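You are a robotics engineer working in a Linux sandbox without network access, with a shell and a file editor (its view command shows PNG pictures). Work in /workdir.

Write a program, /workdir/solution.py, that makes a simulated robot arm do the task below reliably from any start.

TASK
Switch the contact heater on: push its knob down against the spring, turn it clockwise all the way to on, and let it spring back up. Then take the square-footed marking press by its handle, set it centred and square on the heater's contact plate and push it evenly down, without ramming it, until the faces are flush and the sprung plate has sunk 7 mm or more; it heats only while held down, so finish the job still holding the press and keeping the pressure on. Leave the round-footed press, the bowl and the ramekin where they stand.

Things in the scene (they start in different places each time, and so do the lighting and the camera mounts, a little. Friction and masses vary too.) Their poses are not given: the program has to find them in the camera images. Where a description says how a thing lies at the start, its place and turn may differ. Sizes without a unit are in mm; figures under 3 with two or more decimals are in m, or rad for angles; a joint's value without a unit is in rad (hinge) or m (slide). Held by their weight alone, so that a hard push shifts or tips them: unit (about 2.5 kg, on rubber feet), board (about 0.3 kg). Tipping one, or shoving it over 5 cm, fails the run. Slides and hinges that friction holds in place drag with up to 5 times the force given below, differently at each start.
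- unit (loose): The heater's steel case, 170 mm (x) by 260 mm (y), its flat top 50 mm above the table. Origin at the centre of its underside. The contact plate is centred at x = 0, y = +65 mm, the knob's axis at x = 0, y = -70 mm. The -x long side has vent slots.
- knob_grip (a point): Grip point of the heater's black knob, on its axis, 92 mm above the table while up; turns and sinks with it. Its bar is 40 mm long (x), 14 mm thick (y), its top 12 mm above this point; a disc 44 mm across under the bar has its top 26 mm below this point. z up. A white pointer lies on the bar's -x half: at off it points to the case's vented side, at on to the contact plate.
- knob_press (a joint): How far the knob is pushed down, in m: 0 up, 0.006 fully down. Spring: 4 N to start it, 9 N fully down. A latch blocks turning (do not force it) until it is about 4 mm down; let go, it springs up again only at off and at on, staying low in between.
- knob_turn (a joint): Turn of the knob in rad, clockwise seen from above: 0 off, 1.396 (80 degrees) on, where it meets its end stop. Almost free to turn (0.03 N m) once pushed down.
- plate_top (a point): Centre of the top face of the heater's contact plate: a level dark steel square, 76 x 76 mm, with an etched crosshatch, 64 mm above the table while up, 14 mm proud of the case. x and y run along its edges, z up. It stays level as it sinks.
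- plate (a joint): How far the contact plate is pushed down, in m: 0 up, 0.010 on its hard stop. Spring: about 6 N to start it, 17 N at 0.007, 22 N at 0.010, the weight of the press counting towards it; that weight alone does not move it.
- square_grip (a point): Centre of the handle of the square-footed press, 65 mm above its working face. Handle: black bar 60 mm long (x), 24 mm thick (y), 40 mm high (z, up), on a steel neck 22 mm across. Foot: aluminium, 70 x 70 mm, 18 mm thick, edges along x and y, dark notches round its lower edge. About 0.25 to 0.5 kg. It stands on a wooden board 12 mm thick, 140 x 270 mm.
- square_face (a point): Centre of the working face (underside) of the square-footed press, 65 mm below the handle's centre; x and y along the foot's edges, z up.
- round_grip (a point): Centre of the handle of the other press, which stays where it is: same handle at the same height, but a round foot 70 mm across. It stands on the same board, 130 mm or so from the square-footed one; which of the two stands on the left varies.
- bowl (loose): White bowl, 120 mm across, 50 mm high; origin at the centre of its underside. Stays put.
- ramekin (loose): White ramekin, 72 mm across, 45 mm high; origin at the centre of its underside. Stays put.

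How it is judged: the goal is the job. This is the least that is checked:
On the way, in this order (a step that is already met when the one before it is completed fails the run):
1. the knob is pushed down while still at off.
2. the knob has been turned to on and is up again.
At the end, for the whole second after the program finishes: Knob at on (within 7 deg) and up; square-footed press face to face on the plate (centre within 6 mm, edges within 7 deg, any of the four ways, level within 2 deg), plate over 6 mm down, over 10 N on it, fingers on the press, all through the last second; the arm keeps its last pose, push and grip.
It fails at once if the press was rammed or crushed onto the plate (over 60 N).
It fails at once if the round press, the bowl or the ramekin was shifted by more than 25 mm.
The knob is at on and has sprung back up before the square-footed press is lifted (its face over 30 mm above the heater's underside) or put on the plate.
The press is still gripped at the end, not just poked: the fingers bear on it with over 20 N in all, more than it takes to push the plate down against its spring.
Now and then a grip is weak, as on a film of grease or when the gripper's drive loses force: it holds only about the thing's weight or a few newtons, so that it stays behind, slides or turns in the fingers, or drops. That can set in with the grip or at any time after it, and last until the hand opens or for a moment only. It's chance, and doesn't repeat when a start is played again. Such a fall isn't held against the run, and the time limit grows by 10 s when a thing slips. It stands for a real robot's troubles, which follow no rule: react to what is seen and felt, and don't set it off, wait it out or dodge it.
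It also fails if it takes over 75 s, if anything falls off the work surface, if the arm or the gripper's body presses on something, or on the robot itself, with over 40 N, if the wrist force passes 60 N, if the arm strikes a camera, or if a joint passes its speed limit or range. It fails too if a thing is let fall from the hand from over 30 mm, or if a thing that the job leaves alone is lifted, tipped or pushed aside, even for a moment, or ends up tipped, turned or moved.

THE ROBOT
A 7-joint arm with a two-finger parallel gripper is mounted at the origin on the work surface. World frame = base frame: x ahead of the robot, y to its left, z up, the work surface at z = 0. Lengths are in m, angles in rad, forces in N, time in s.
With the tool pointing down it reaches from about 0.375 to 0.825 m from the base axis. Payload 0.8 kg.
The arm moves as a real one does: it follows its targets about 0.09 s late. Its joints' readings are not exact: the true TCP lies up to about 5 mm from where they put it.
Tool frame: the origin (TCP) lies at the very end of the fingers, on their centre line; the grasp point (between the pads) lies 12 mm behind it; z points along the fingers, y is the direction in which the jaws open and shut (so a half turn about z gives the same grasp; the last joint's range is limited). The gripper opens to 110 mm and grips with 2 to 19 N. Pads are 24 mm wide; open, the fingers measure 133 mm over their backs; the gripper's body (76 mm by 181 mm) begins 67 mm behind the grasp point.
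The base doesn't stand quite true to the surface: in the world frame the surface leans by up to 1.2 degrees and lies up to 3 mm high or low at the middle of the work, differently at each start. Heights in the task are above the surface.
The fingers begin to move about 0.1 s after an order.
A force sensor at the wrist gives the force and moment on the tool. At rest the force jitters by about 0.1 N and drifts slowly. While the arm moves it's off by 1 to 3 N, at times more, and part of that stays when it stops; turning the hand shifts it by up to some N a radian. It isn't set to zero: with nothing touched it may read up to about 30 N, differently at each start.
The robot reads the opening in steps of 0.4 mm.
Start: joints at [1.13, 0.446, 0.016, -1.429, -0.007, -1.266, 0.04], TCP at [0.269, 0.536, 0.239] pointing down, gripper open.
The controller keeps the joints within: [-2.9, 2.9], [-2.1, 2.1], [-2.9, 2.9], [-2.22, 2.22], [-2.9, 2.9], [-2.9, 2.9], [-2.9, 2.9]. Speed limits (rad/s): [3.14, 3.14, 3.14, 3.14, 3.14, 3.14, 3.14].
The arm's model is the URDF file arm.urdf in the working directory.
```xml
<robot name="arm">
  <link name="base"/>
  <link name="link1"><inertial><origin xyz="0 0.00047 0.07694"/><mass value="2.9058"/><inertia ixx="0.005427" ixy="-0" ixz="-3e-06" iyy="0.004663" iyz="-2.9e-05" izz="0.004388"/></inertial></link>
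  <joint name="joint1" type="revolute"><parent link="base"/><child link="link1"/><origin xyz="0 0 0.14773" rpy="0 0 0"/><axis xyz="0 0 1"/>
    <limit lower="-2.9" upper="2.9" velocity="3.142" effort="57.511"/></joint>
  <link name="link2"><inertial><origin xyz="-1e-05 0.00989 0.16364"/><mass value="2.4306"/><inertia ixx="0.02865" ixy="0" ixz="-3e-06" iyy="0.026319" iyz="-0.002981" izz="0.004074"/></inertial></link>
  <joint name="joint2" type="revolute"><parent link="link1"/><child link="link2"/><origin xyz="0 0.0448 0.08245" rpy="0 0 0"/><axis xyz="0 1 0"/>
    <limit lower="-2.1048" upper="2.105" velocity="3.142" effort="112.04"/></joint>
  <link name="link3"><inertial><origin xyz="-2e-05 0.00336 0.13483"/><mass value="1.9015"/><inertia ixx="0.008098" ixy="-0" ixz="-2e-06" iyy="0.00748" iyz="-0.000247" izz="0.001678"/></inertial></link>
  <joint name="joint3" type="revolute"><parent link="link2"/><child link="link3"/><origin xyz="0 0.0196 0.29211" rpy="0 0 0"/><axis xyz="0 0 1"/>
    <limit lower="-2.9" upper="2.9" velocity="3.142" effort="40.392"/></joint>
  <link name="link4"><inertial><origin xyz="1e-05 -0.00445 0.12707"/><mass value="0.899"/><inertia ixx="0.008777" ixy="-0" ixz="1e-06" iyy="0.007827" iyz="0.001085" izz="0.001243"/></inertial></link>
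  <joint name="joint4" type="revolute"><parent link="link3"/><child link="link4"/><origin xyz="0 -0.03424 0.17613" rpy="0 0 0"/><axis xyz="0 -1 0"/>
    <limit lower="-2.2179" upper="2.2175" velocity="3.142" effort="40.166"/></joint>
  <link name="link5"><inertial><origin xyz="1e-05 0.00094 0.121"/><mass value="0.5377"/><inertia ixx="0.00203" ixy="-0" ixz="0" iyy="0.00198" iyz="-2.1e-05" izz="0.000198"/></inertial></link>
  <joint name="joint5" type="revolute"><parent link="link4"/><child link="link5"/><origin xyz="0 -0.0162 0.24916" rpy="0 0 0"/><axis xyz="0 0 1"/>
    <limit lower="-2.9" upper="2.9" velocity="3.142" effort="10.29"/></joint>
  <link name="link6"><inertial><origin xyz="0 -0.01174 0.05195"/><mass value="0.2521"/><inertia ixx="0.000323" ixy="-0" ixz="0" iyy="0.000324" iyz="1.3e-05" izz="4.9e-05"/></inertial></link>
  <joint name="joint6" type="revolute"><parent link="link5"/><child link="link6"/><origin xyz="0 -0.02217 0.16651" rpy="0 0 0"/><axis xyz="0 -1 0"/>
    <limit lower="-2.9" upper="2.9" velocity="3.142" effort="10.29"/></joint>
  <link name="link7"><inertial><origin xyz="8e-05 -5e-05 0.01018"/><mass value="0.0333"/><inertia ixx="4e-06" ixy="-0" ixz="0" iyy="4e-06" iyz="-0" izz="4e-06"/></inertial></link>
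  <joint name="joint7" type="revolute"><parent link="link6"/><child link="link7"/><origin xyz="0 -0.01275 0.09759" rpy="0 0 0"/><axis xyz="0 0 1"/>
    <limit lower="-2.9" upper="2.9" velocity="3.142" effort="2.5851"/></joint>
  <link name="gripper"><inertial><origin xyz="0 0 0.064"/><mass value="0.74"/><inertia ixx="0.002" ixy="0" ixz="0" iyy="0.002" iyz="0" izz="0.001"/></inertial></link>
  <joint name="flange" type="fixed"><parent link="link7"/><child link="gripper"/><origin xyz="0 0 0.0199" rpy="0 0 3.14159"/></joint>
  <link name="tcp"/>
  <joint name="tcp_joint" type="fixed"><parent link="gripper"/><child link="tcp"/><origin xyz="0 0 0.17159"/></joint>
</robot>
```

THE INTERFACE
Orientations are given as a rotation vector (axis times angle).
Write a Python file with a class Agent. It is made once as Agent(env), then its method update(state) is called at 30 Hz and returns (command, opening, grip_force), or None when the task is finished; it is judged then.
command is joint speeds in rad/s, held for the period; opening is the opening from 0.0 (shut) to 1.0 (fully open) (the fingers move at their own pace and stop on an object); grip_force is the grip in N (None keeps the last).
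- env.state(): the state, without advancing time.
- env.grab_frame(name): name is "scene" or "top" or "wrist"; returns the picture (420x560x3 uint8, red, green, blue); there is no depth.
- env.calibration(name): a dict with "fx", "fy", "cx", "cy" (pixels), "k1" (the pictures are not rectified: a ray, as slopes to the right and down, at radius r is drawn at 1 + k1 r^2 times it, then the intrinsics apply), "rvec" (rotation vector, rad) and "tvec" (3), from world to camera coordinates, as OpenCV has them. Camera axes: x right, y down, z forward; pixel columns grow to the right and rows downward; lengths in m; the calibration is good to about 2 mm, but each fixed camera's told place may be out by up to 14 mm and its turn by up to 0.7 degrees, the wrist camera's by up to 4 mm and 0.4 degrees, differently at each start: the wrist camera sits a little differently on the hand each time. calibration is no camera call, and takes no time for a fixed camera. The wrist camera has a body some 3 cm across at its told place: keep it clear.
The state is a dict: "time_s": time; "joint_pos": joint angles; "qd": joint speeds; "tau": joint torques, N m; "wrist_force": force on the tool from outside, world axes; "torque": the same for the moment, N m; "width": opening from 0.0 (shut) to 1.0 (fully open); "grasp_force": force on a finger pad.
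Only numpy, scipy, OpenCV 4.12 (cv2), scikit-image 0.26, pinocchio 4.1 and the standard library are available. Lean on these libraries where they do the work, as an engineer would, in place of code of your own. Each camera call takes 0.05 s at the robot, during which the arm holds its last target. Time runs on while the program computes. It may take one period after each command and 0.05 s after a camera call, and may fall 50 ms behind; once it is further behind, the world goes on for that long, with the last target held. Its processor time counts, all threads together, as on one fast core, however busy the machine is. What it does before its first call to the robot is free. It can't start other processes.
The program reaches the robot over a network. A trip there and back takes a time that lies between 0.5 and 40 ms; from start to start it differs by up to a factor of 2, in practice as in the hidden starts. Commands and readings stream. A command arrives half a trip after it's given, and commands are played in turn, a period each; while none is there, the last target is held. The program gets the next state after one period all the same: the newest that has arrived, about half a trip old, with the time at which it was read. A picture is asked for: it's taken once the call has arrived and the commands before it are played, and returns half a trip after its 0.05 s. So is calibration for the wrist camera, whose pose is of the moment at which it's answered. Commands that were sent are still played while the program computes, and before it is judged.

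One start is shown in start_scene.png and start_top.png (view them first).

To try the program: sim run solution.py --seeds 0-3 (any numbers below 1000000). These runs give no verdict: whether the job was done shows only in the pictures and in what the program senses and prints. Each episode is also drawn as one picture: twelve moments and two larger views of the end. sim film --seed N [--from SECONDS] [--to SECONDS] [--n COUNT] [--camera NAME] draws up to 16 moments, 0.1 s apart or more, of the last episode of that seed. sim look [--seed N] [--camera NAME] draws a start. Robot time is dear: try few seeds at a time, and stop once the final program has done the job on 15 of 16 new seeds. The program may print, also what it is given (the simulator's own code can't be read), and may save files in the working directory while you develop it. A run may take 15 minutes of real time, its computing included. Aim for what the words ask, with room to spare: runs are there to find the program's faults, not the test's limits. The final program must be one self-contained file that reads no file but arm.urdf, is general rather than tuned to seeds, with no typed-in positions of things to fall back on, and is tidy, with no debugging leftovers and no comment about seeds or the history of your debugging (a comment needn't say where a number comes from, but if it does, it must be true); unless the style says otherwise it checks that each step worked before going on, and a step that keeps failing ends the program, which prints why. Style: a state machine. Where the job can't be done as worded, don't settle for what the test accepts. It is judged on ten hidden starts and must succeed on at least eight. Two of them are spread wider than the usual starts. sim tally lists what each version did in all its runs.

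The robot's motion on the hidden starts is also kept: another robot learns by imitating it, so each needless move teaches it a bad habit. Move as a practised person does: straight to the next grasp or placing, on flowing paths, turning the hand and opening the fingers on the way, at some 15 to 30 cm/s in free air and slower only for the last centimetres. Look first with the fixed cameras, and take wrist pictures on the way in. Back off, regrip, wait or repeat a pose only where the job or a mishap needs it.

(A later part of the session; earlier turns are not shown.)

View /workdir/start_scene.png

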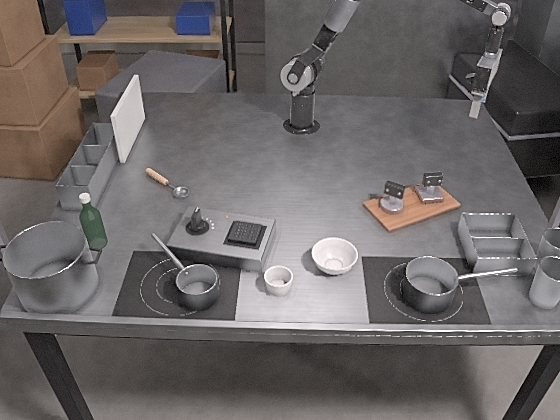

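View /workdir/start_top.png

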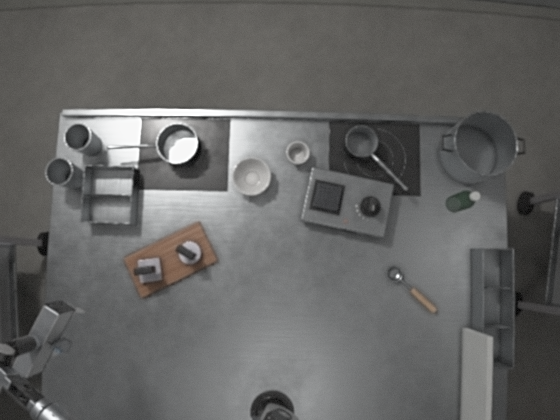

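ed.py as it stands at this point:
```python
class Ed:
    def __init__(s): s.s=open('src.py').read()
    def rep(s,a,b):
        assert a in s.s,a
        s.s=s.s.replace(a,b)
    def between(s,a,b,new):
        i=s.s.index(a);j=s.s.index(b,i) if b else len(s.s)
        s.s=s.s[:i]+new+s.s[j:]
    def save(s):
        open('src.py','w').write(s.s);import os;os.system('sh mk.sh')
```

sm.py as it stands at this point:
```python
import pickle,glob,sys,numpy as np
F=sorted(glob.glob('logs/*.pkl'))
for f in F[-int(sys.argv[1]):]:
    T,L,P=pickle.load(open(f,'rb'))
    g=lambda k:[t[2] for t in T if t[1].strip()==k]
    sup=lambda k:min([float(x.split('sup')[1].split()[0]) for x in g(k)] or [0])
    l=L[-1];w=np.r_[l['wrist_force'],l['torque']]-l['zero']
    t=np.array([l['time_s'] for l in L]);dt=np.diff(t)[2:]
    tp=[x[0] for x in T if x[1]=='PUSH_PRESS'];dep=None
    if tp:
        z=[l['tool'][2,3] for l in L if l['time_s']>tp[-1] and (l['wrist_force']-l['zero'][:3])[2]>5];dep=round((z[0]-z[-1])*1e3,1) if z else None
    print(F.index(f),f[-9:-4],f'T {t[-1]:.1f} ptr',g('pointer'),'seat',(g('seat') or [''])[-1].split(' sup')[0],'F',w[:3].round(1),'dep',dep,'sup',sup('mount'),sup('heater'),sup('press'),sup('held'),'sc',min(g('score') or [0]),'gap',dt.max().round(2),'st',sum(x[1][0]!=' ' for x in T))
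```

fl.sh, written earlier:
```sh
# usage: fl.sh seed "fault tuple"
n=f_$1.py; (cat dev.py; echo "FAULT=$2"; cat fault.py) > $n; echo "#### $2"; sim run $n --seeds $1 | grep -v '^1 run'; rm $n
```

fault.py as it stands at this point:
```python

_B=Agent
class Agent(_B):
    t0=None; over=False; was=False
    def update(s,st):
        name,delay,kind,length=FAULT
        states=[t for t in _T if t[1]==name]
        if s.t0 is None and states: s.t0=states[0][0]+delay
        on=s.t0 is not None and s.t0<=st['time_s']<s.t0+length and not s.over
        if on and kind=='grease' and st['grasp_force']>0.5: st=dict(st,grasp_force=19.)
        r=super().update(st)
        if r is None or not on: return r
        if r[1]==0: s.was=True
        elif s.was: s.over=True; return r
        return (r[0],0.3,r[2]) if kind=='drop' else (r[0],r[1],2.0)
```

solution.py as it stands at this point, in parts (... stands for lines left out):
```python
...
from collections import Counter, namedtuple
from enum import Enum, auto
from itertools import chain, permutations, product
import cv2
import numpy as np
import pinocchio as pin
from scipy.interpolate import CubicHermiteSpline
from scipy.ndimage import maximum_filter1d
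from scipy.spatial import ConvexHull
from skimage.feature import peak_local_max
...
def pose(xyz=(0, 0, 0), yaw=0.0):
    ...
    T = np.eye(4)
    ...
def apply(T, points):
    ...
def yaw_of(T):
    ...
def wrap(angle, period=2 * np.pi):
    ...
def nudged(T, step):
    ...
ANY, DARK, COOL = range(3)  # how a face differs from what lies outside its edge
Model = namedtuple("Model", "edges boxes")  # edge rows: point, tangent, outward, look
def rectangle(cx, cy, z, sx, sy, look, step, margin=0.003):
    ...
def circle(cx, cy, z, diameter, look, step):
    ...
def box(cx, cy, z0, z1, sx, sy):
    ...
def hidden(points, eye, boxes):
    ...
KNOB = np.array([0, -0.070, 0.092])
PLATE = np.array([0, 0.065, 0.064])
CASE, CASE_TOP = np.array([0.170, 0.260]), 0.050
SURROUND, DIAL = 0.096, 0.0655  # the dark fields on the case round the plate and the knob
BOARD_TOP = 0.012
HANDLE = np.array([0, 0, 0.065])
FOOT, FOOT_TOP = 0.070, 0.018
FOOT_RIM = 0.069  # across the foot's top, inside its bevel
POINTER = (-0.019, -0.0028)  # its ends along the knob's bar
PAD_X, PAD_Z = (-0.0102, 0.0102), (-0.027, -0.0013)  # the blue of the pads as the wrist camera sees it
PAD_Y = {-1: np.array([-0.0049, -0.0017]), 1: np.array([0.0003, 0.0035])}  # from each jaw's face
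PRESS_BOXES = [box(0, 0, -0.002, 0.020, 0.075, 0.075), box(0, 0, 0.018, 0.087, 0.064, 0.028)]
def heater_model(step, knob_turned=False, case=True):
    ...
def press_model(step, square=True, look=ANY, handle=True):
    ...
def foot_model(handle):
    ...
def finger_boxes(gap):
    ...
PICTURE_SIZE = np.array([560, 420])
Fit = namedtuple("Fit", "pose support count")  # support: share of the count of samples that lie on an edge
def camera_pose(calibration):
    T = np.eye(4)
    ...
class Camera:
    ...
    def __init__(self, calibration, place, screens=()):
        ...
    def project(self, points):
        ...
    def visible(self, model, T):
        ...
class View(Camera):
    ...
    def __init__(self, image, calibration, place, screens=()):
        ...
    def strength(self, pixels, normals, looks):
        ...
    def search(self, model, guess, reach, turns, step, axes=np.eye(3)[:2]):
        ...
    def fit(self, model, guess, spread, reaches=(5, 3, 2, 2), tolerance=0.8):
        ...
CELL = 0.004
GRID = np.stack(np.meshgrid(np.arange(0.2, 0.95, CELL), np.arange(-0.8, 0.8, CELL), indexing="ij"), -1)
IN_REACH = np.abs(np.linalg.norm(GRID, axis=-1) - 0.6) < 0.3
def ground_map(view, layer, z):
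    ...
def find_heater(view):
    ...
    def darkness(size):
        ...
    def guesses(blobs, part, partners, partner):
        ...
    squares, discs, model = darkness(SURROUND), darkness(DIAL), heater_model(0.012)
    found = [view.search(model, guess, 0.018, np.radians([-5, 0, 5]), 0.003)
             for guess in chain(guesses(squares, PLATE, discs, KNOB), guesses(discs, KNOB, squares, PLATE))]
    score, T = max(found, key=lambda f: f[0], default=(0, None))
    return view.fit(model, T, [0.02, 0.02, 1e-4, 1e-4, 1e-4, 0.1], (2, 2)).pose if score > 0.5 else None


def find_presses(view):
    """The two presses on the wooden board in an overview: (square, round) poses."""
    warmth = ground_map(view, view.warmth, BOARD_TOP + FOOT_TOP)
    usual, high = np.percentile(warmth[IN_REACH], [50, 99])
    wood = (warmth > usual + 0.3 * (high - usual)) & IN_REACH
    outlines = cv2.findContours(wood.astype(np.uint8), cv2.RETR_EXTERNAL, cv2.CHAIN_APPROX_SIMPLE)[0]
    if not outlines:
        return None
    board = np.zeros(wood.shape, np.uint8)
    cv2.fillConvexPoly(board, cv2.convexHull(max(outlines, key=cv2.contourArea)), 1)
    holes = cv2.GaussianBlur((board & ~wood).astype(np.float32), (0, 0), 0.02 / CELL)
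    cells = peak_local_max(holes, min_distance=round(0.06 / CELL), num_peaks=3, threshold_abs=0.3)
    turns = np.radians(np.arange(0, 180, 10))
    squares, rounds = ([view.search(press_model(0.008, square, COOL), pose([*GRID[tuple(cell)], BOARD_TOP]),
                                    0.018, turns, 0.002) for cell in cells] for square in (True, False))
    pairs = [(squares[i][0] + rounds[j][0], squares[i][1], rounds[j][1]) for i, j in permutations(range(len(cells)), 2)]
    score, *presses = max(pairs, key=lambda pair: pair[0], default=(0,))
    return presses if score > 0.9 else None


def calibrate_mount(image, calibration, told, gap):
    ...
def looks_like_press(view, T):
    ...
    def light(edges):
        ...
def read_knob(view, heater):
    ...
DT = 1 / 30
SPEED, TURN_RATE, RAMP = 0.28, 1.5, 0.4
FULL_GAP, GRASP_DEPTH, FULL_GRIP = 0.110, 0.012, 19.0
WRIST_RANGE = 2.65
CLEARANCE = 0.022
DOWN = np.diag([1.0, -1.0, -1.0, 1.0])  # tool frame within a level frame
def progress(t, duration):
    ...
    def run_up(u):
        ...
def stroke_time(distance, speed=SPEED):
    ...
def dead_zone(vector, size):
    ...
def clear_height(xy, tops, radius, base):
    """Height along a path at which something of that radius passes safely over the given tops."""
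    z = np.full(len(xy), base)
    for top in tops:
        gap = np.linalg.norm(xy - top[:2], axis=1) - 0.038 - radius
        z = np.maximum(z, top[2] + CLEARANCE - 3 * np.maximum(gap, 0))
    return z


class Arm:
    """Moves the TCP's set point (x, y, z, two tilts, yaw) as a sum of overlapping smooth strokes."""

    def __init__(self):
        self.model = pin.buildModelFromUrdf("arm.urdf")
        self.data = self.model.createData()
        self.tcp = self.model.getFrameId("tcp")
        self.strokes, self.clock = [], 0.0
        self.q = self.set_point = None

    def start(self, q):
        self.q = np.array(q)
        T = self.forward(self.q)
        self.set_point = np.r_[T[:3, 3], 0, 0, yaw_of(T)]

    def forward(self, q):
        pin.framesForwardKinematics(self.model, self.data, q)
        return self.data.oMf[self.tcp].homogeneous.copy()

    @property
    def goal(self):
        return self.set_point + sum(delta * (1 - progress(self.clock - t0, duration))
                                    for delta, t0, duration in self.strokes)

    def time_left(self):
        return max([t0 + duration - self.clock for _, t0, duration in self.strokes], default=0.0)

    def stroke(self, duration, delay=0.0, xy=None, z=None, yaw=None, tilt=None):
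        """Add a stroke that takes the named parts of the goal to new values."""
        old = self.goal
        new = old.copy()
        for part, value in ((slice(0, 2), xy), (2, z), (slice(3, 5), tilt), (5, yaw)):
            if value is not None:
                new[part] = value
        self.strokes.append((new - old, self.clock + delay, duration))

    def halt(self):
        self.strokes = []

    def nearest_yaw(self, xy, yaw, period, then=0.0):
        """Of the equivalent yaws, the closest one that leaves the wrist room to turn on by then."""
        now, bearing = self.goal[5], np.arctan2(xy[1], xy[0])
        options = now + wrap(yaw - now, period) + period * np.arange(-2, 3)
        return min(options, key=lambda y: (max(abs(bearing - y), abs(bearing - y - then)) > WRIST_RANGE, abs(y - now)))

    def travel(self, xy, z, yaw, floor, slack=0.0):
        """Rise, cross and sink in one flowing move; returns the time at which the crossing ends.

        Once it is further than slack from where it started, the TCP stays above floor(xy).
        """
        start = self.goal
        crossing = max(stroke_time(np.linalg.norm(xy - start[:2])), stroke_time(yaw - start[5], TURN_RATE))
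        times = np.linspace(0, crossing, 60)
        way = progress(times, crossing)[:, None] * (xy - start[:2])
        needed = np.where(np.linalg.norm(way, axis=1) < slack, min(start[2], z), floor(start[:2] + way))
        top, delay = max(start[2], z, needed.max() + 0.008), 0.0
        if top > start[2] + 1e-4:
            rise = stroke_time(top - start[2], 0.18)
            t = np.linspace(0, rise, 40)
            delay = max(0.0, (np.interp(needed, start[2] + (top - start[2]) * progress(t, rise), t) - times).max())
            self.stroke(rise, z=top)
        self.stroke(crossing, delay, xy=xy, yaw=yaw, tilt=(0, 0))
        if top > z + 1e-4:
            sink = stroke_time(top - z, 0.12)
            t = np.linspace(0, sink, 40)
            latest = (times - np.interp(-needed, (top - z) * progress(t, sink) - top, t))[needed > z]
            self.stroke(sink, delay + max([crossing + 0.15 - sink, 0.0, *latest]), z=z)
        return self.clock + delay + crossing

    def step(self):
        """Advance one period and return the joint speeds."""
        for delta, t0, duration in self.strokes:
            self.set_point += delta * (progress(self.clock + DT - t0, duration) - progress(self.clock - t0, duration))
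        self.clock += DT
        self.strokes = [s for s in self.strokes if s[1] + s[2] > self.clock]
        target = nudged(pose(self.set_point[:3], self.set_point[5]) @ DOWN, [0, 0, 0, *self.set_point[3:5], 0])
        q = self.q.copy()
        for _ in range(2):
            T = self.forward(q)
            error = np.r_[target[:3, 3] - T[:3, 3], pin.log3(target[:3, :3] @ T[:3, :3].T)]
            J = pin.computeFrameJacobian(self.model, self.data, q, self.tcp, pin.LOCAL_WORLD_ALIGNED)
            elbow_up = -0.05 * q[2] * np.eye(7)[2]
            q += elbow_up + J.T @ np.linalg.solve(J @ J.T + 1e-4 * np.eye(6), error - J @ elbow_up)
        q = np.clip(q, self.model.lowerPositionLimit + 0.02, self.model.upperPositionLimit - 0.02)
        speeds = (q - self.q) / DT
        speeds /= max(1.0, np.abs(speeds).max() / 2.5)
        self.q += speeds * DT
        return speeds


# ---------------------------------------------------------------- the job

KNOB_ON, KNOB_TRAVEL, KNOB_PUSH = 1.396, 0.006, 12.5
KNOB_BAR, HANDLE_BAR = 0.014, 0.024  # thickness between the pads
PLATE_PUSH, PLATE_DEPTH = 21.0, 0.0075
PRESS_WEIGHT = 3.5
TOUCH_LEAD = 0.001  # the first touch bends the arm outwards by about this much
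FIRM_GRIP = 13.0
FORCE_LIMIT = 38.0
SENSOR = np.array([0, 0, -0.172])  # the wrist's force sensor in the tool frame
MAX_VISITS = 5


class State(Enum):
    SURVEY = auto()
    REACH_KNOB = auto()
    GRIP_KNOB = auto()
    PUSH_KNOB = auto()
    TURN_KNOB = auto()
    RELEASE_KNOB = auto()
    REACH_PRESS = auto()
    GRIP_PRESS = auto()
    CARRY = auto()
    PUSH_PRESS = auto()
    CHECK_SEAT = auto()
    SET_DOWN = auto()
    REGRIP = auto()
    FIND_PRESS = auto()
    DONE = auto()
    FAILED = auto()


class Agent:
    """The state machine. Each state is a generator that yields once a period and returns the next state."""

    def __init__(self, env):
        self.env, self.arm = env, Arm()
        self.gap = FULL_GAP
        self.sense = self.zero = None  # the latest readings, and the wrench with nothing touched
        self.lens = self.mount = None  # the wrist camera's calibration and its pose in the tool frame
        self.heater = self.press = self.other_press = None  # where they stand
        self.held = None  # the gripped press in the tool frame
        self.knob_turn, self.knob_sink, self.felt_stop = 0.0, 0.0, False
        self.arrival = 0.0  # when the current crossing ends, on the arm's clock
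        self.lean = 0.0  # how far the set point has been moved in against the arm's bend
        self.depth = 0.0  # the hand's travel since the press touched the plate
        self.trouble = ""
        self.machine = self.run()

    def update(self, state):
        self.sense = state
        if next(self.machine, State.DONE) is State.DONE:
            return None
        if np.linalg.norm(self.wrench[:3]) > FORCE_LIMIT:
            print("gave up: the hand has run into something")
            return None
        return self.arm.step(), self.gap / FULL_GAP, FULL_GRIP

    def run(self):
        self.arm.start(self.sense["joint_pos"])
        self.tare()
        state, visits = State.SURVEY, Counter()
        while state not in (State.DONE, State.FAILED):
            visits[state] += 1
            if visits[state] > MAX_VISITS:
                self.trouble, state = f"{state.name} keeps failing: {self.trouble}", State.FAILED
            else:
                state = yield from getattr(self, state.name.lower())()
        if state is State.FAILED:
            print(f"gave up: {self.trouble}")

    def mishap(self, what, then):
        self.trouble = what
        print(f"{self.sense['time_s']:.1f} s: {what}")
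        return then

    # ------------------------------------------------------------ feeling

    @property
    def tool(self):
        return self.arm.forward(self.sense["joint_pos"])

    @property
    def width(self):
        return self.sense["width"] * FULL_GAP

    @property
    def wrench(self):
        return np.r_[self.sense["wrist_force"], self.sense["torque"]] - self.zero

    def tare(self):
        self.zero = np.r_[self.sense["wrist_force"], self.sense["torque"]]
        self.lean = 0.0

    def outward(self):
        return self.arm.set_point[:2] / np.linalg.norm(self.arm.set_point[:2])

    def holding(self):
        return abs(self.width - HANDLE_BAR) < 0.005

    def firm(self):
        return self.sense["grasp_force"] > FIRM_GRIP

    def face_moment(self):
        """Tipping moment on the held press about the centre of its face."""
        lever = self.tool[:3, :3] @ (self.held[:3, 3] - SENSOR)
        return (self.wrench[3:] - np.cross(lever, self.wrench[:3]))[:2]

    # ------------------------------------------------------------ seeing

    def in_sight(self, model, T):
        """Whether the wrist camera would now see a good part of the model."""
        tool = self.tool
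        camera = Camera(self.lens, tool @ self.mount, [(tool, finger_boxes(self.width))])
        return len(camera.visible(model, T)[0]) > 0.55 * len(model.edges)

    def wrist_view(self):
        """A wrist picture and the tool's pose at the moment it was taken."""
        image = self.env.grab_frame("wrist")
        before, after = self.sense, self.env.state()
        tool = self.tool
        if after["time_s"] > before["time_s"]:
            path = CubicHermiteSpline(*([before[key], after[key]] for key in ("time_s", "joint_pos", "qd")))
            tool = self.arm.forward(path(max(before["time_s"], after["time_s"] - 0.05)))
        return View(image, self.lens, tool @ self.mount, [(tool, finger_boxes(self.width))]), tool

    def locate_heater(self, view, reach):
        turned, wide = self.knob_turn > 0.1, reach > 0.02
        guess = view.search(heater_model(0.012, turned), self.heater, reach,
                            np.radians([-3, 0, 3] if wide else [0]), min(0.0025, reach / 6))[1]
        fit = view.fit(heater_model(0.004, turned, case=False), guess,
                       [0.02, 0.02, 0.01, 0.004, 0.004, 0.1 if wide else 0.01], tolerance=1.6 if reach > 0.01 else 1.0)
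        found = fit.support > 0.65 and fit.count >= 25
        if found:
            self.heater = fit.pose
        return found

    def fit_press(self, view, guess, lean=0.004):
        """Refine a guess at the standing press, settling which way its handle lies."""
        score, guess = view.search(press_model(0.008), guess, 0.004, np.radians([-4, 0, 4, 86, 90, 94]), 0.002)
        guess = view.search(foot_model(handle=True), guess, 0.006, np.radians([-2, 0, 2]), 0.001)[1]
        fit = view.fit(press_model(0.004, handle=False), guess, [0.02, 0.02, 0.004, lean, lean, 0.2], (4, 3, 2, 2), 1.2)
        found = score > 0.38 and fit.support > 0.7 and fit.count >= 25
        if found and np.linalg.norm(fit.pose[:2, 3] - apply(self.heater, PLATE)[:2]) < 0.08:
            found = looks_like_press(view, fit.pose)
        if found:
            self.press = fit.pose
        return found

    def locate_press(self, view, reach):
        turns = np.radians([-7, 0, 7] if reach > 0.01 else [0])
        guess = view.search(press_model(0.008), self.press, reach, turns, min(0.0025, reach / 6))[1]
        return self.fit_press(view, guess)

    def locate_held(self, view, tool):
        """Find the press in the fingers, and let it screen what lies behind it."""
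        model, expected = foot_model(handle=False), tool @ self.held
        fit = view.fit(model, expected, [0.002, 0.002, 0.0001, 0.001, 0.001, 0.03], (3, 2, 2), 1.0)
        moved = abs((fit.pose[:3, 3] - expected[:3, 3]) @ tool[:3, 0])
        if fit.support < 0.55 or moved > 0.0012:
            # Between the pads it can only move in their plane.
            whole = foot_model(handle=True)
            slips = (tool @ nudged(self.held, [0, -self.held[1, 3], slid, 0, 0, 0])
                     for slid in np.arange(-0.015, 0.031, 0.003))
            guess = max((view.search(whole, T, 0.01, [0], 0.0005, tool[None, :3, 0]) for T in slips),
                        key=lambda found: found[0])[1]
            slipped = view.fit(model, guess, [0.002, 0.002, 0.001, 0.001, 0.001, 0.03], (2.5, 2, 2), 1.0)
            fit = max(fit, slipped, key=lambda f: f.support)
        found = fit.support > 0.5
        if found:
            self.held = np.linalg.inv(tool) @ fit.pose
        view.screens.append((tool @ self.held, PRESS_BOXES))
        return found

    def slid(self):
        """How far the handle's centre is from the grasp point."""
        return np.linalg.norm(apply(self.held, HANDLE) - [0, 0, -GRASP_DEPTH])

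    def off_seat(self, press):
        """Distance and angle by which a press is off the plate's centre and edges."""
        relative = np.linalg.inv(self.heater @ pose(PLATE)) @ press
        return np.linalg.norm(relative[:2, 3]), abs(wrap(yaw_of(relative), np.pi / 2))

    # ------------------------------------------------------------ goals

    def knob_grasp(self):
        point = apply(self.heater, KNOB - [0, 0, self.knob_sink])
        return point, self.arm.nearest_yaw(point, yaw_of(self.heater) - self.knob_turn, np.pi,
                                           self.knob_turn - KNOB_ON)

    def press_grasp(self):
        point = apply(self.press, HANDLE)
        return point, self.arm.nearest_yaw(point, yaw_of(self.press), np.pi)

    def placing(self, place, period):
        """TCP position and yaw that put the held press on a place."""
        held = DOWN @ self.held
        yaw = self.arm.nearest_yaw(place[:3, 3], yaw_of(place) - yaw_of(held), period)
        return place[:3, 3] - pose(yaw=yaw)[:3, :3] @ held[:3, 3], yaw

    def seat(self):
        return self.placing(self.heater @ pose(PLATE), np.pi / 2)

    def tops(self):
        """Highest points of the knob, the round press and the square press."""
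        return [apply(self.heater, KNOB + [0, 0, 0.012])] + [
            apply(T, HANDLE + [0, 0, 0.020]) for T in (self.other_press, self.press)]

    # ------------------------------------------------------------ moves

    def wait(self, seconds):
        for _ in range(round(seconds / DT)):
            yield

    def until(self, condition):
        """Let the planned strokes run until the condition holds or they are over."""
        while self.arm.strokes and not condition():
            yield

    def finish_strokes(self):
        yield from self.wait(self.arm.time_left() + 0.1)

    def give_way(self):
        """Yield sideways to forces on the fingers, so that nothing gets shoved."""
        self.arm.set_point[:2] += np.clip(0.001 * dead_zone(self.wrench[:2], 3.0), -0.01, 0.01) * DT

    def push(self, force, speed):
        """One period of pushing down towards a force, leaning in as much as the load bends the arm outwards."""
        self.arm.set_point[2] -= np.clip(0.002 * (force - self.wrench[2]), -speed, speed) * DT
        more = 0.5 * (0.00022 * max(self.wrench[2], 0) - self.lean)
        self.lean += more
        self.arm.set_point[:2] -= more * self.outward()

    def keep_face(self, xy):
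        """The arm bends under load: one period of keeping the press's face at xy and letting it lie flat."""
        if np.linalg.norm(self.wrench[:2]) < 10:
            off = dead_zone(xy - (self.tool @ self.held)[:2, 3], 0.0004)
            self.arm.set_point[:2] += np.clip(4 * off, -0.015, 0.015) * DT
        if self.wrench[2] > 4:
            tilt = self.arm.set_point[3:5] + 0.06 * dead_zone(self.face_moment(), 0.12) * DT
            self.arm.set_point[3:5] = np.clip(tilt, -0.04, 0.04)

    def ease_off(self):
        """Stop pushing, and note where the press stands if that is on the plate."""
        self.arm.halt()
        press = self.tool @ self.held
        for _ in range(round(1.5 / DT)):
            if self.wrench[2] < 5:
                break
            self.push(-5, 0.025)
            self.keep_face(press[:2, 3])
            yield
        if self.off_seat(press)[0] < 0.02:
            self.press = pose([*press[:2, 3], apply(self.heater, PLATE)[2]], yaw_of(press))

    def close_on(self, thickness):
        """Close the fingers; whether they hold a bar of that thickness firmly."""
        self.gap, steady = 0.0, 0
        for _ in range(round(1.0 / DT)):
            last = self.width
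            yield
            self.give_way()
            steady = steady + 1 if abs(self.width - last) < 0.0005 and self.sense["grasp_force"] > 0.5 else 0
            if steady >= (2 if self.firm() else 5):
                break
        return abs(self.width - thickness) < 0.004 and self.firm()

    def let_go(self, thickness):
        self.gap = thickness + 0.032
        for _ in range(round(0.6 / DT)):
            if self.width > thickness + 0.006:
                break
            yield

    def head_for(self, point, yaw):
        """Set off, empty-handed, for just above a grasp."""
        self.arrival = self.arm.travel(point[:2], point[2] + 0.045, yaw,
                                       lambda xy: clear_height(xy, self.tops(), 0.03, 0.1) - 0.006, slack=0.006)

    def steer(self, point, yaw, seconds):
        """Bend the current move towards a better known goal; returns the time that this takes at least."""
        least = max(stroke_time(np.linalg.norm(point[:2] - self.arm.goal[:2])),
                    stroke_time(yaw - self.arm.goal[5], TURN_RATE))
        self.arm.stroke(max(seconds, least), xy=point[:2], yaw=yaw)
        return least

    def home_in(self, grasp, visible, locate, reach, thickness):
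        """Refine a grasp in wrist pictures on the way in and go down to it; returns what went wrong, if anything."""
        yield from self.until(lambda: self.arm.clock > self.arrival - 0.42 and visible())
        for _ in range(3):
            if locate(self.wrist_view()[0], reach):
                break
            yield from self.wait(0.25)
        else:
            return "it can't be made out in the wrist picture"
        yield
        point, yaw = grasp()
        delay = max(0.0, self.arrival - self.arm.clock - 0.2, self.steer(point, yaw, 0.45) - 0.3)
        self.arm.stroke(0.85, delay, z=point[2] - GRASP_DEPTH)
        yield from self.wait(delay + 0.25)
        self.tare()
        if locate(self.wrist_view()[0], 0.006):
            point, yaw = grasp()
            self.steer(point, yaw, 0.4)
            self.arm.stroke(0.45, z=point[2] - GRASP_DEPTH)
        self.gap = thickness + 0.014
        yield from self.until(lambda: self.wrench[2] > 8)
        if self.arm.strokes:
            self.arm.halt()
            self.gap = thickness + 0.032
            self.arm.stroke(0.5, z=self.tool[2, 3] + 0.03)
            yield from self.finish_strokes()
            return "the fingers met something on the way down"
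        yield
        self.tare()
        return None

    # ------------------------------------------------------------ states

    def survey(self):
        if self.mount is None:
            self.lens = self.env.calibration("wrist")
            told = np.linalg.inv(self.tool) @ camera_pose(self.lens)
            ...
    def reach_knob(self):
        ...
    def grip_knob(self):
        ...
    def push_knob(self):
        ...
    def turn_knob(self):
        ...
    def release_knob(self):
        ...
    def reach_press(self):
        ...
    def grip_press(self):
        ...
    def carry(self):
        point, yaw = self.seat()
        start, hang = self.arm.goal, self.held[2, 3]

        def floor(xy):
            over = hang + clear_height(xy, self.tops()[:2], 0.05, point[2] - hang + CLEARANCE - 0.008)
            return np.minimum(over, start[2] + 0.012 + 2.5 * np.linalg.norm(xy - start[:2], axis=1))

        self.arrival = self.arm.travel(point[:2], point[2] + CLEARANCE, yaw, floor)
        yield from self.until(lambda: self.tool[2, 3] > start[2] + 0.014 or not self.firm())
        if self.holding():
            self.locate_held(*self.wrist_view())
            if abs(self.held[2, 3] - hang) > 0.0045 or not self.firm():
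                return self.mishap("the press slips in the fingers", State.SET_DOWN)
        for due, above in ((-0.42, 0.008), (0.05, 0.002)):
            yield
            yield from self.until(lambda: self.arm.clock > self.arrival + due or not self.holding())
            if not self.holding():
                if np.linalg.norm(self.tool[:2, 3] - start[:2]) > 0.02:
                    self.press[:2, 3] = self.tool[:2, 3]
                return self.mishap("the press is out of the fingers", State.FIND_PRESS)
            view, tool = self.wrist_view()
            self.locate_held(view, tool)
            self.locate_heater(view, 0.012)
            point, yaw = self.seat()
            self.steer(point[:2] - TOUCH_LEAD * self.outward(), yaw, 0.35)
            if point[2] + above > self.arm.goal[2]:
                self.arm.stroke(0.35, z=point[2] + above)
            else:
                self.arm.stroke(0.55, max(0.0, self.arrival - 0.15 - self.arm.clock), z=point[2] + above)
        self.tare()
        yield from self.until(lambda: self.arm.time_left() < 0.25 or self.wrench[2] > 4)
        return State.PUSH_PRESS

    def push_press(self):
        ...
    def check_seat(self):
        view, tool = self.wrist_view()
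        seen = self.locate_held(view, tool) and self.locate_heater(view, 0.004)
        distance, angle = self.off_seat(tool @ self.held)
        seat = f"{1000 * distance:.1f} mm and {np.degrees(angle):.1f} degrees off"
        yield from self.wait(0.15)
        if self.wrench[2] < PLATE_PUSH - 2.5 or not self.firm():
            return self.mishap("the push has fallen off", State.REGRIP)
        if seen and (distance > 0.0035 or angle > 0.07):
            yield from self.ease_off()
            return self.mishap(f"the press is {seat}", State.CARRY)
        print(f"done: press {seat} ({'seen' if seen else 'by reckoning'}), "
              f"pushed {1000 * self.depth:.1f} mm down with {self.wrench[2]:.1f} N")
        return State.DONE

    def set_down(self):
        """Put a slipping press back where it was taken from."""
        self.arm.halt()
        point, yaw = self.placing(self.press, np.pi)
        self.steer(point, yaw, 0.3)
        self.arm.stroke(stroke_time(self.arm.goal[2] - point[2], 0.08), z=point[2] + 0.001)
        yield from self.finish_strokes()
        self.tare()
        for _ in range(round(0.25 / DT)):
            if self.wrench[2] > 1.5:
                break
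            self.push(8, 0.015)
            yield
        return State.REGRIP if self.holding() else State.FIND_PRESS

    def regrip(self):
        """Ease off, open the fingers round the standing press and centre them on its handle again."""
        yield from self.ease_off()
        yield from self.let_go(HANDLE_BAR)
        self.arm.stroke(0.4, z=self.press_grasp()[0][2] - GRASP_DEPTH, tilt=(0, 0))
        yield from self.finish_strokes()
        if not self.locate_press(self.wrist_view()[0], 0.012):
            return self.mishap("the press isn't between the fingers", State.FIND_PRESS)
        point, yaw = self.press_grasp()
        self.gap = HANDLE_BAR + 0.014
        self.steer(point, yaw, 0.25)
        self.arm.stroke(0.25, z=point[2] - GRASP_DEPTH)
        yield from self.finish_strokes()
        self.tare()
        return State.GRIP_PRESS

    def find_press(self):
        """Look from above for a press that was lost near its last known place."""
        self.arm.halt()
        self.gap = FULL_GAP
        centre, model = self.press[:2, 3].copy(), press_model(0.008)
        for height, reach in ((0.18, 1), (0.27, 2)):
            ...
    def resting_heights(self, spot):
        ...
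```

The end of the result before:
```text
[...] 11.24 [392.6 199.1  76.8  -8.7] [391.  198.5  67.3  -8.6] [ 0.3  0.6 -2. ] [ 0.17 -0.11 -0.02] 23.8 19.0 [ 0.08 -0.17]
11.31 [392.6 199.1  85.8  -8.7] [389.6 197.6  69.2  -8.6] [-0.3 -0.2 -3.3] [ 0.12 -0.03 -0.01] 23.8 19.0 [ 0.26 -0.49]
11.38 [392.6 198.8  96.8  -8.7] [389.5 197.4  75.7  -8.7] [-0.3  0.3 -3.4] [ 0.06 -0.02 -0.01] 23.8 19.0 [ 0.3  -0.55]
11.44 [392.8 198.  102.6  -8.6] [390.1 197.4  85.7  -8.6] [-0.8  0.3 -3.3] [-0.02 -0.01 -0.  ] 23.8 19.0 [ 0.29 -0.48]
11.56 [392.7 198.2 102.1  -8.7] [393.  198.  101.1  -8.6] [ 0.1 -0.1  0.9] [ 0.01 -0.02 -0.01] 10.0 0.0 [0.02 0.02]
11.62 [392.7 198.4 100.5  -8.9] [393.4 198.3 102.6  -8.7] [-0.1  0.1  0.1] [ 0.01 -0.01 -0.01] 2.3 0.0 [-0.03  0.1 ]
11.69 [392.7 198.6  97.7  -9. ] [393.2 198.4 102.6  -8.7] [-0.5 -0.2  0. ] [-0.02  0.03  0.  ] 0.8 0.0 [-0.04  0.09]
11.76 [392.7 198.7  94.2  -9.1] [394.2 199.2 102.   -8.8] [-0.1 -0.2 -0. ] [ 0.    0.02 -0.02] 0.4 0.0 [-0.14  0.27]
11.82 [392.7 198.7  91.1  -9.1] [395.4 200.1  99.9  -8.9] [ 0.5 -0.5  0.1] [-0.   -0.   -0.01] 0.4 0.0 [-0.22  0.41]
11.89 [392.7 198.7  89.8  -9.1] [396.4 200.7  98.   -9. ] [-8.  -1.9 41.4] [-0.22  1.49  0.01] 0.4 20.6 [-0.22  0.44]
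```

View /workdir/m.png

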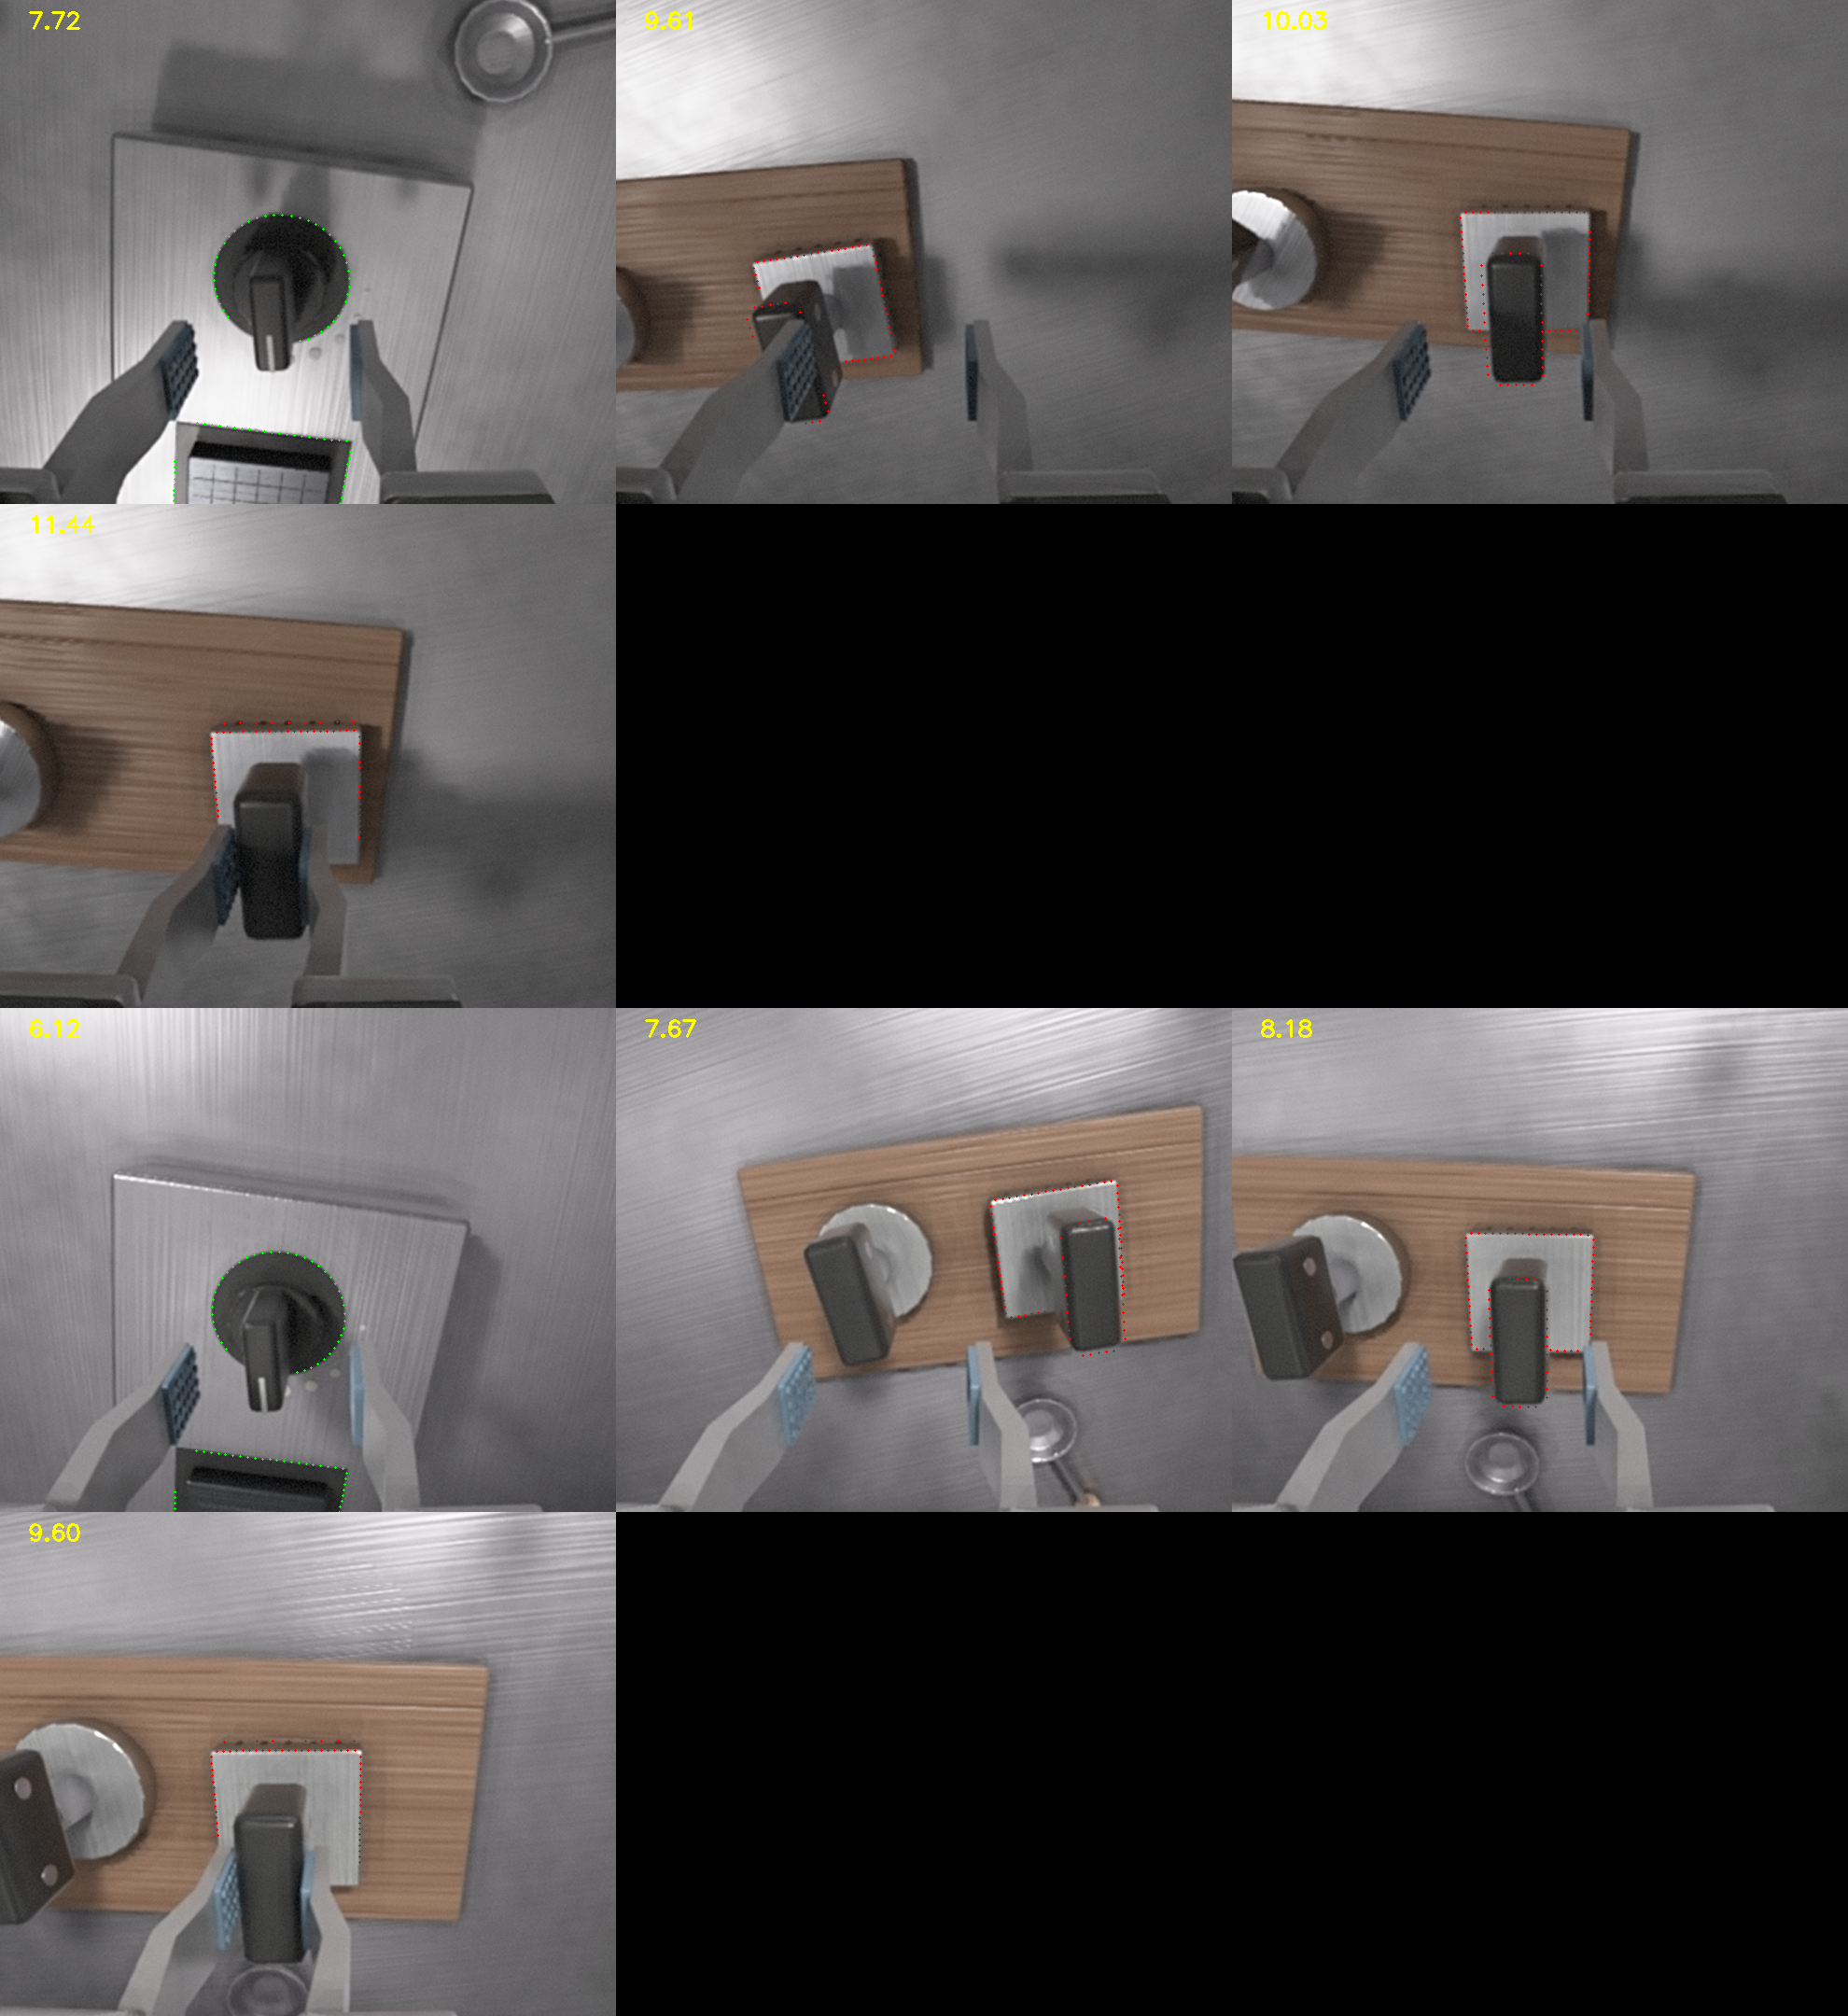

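```bash
cd /workdir; python - <<'E'
from ed import Ed
e=Ed()
e.between("        self.gap = thickness + 0.014\n        yield from self.until(lambda: self.wrench[2] > 8)","    # ------------------------------------------------------------ states",'''        return (yield from self.land(thickness))

    def land(self, thickness):
        """See the way down to a grasp through, narrowing the fingers; returns what went wrong, if anything."""
        self.gap = thickness + 0.014
        yield from self.until(lambda: self.wrench[2] > 8)
        if self.arm.strokes:
            self.arm.halt()
            self.gap = thickness + 0.032
            self.arm.stroke(0.4, z=self.tool[2, 3] + 0.03)
            yield from self.finish_strokes()
            return "the fingers met something on the way down"
        yield
        self.tare()
        return None

''')
e.rep("""            self.locate_held(*self.wrist_view())
            if abs(self.held[2, 3] - hang) > 0.0045 or not self.firm():
""","""            view, tool = self.wrist_view()
            self.locate_held(view, tool)
            if (tool @ self.held)[2, 3] < self.press[2, 3] + 0.005 and self.held[2, 3] > hang + 0.008:
                return self.mishap("the press has stayed behind", State.REGRIP)
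            if abs(self.held[2, 3] - hang) > 0.0045 or not self.firm():
""")
e.between("    def set_down(self)","    def find_press",'''    def set_down(self):
        """Put a slipping press back where it was taken from."""
        self.arm.halt()
        point, yaw = self.placing(self.press, np.pi)
        self.steer(point, yaw, 0.3)
        self.arm.stroke(stroke_time(self.arm.goal[2] - point[2], 0.08), z=point[2] - 0.002)
        yield from self.until(lambda: not self.holding() or self.wrench[2] > 5)
        if self.holding() and not self.arm.strokes:
            yield from self.wait(0.1)
        return State.REGRIP

    def regrip(self):
        """Ease off, open the fingers round the standing press and centre them on its handle again."""
        yield from self.ease_off()
        yield from self.let_go(HANDLE_BAR)
        height = max(self.arm.goal[2], self.press_grasp()[0][2] - GRASP_DEPTH)
        self.arm.stroke(0.3, z=height, tilt=(0, 0))
        yield from self.finish_strokes()
        self.tare()
        if not self.locate_press(self.wrist_view()[0], 0.012):
            return self.mishap("the press isn't between the fingers", State.FIND_PRESS)
        point, yaw = self.press_grasp()
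        aligning = self.steer(point, yaw, 0.25)
        self.arm.stroke(stroke_time(height - point[2] + GRASP_DEPTH, 0.1), aligning / 2, z=point[2] - GRASP_DEPTH)
        yield from self.wait(aligning / 2)
        fault = yield from self.land(HANDLE_BAR)
        return self.mishap(f"press: {fault}", State.FIND_PRESS) if fault else State.GRIP_PRESS

''')
e.rep("""        self.arm.halt()
        press = self.tool @ self.held
""","""        self.arm.halt()
        if not self.holding():
            self.gap = HANDLE_BAR + 0.032
        press = self.tool @ self.held
""")
e.rep("""        if self.off_seat(press)[0] < 0.02:
""","""        if self.off_seat(press)[0] < 0.02 and np.linalg.norm(press[:2, 3] - self.press[:2, 3]) > 0.001:
""".replace(" and np.linalg.norm(press[:2, 3] - self.press[:2, 3]) > 0.001",""))
e.save()
E
python - <<'E'
s=open('fault.py').read()
s=s.replace("if on and kind=='grease' and st['grasp_force']>0.5:","if on and (kind=='stay' or kind=='grease' and st['grasp_force']>0.5):").replace("        return (r[0],0.3","        if kind=='stay': return r[0],0.23,r[2]\n        return (r[0],0.3")
open('fault.py','w').write(s)
E
sh fl.sh 25 "('CARRY',0.0,'stay',0.5)"; sh fl.sh 24 "('CARRY',0.35,'stay',0.15)"; sh fl.sh 26 "('CARRY',1.0,'drop',0.1)"; sh fl.sh 27 "('PUSH_PRESS',0.4,'grease',99)"; python sm.py 4
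```

```text
#### ('CARRY',0.0,'stay',0.5)
seed 25: ran (17.88 s, 0.08 s of it while the program computed)
  peaks (forces smoothed over 0.04 s; joint_speed as a share of its limit): {'wrist_N': 22.86, 'joint_speed': 0.49}
  printed:
    9.6 s: the press has stayed behind
    done: press 0.8 mm and 0.2 degrees off (seen), pushed 9.4 mm down with 21.1 N
    logs/1799220153231138276.pkl
seed 25 drawn, picture: /workdir/pics/film_51_25.png
#### ('CARRY',0.35,'stay',0.15)
seed 24: ran (18.78 s, 0.12 s of it while the program computed)
  peaks (forces smoothed over 0.04 s; joint_speed as a share of its limit): {'wrist_N': 20.71, 'joint_speed': 0.39}
  printed:
    11.2 s: the press slips in the fingers
    done: press 0.2 mm and 0.2 degrees off (seen), pushed 9.2 mm down with 21.6 N
    logs/1799220205674335383.pkl
seed 24 drawn, picture: /workdir/pics/film_52_24.png
#### ('CARRY',1.0,'drop',0.1)
seed 26: ran (17.04 s, 0.24 s of it while the program computed)
  peaks (forces smoothed over 0.04 s; joint_speed as a share of its limit): {'wrist_N': 19.77, 'joint_speed': 0.39}
  printed:
    10.0 s: the press is out of the fingers
    done: press 1.3 mm and 0.1 degrees off (seen), pushed 8.9 mm down with 20.5 N
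    logs/1799220267672916130.pkl
seed 26 drawn, picture: /workdir/pics/film_53_26.png
#### ('PUSH_PRESS',0.4,'grease',99)
seed 27: ran (20.52 s, 0.12 s of it while the program computed)
  peaks (forces smoothed over 0.04 s; joint_speed as a share of its limit): {'wrist_N': 19.95, 'joint_speed': 0.39}
  printed:
    15.1 s: the fingers slide on the handle
    done: press 0.6 mm and 0.1 degrees off (seen), pushed 9.2 mm down with 20.7 N
    logs/1799220351626987060.pkl
seed 27 drawn, picture: /workdir/pics/film_54_27.png
32 38276 T 16.6 ptr ['83.0 0.0 0.8398'] seat [0.8, 0.0, -11.7, 0.2, -0.4, 0.2] F [ 2.9  1.9 21.1] dep 9.4 sup 0.94 0.99 0.89 0.84 sc 0.6366 gap 0.09 st 14
33 35383 T 17.5 ptr ['77.0 0.001 0.5922'] seat [-0.2, -0.1, -10.5, 179.8, 0.3, 0.4] F [ 4.1 -1.1 21.6] dep 9.4 sup 0.91 0.93 1.0 0.89 sc 0.5931 gap 0.09 st 15
34 16130 T 15.7 ptr ['81.0 0.001 0.92'] seat [1.3, -0.3, -13.9, 179.9, 2.1, -0.4] F [ 1.2 -0.4 20.5] dep 8.8 sup 0.88 0.97 0.84 0.75 sc 0.5169 gap 0.28 st 15
35 87060 T 19.2 ptr ['80.0 0.001 0.8364'] seat [0.4, 0.4, -10.1, 0.1, -0.4, 0.3] F [ 3.  -0.5 20.7] dep 9.3 sup 0.91 0.95 0.96 0.68 sc 0.5043 gap 0.09 st 15
```

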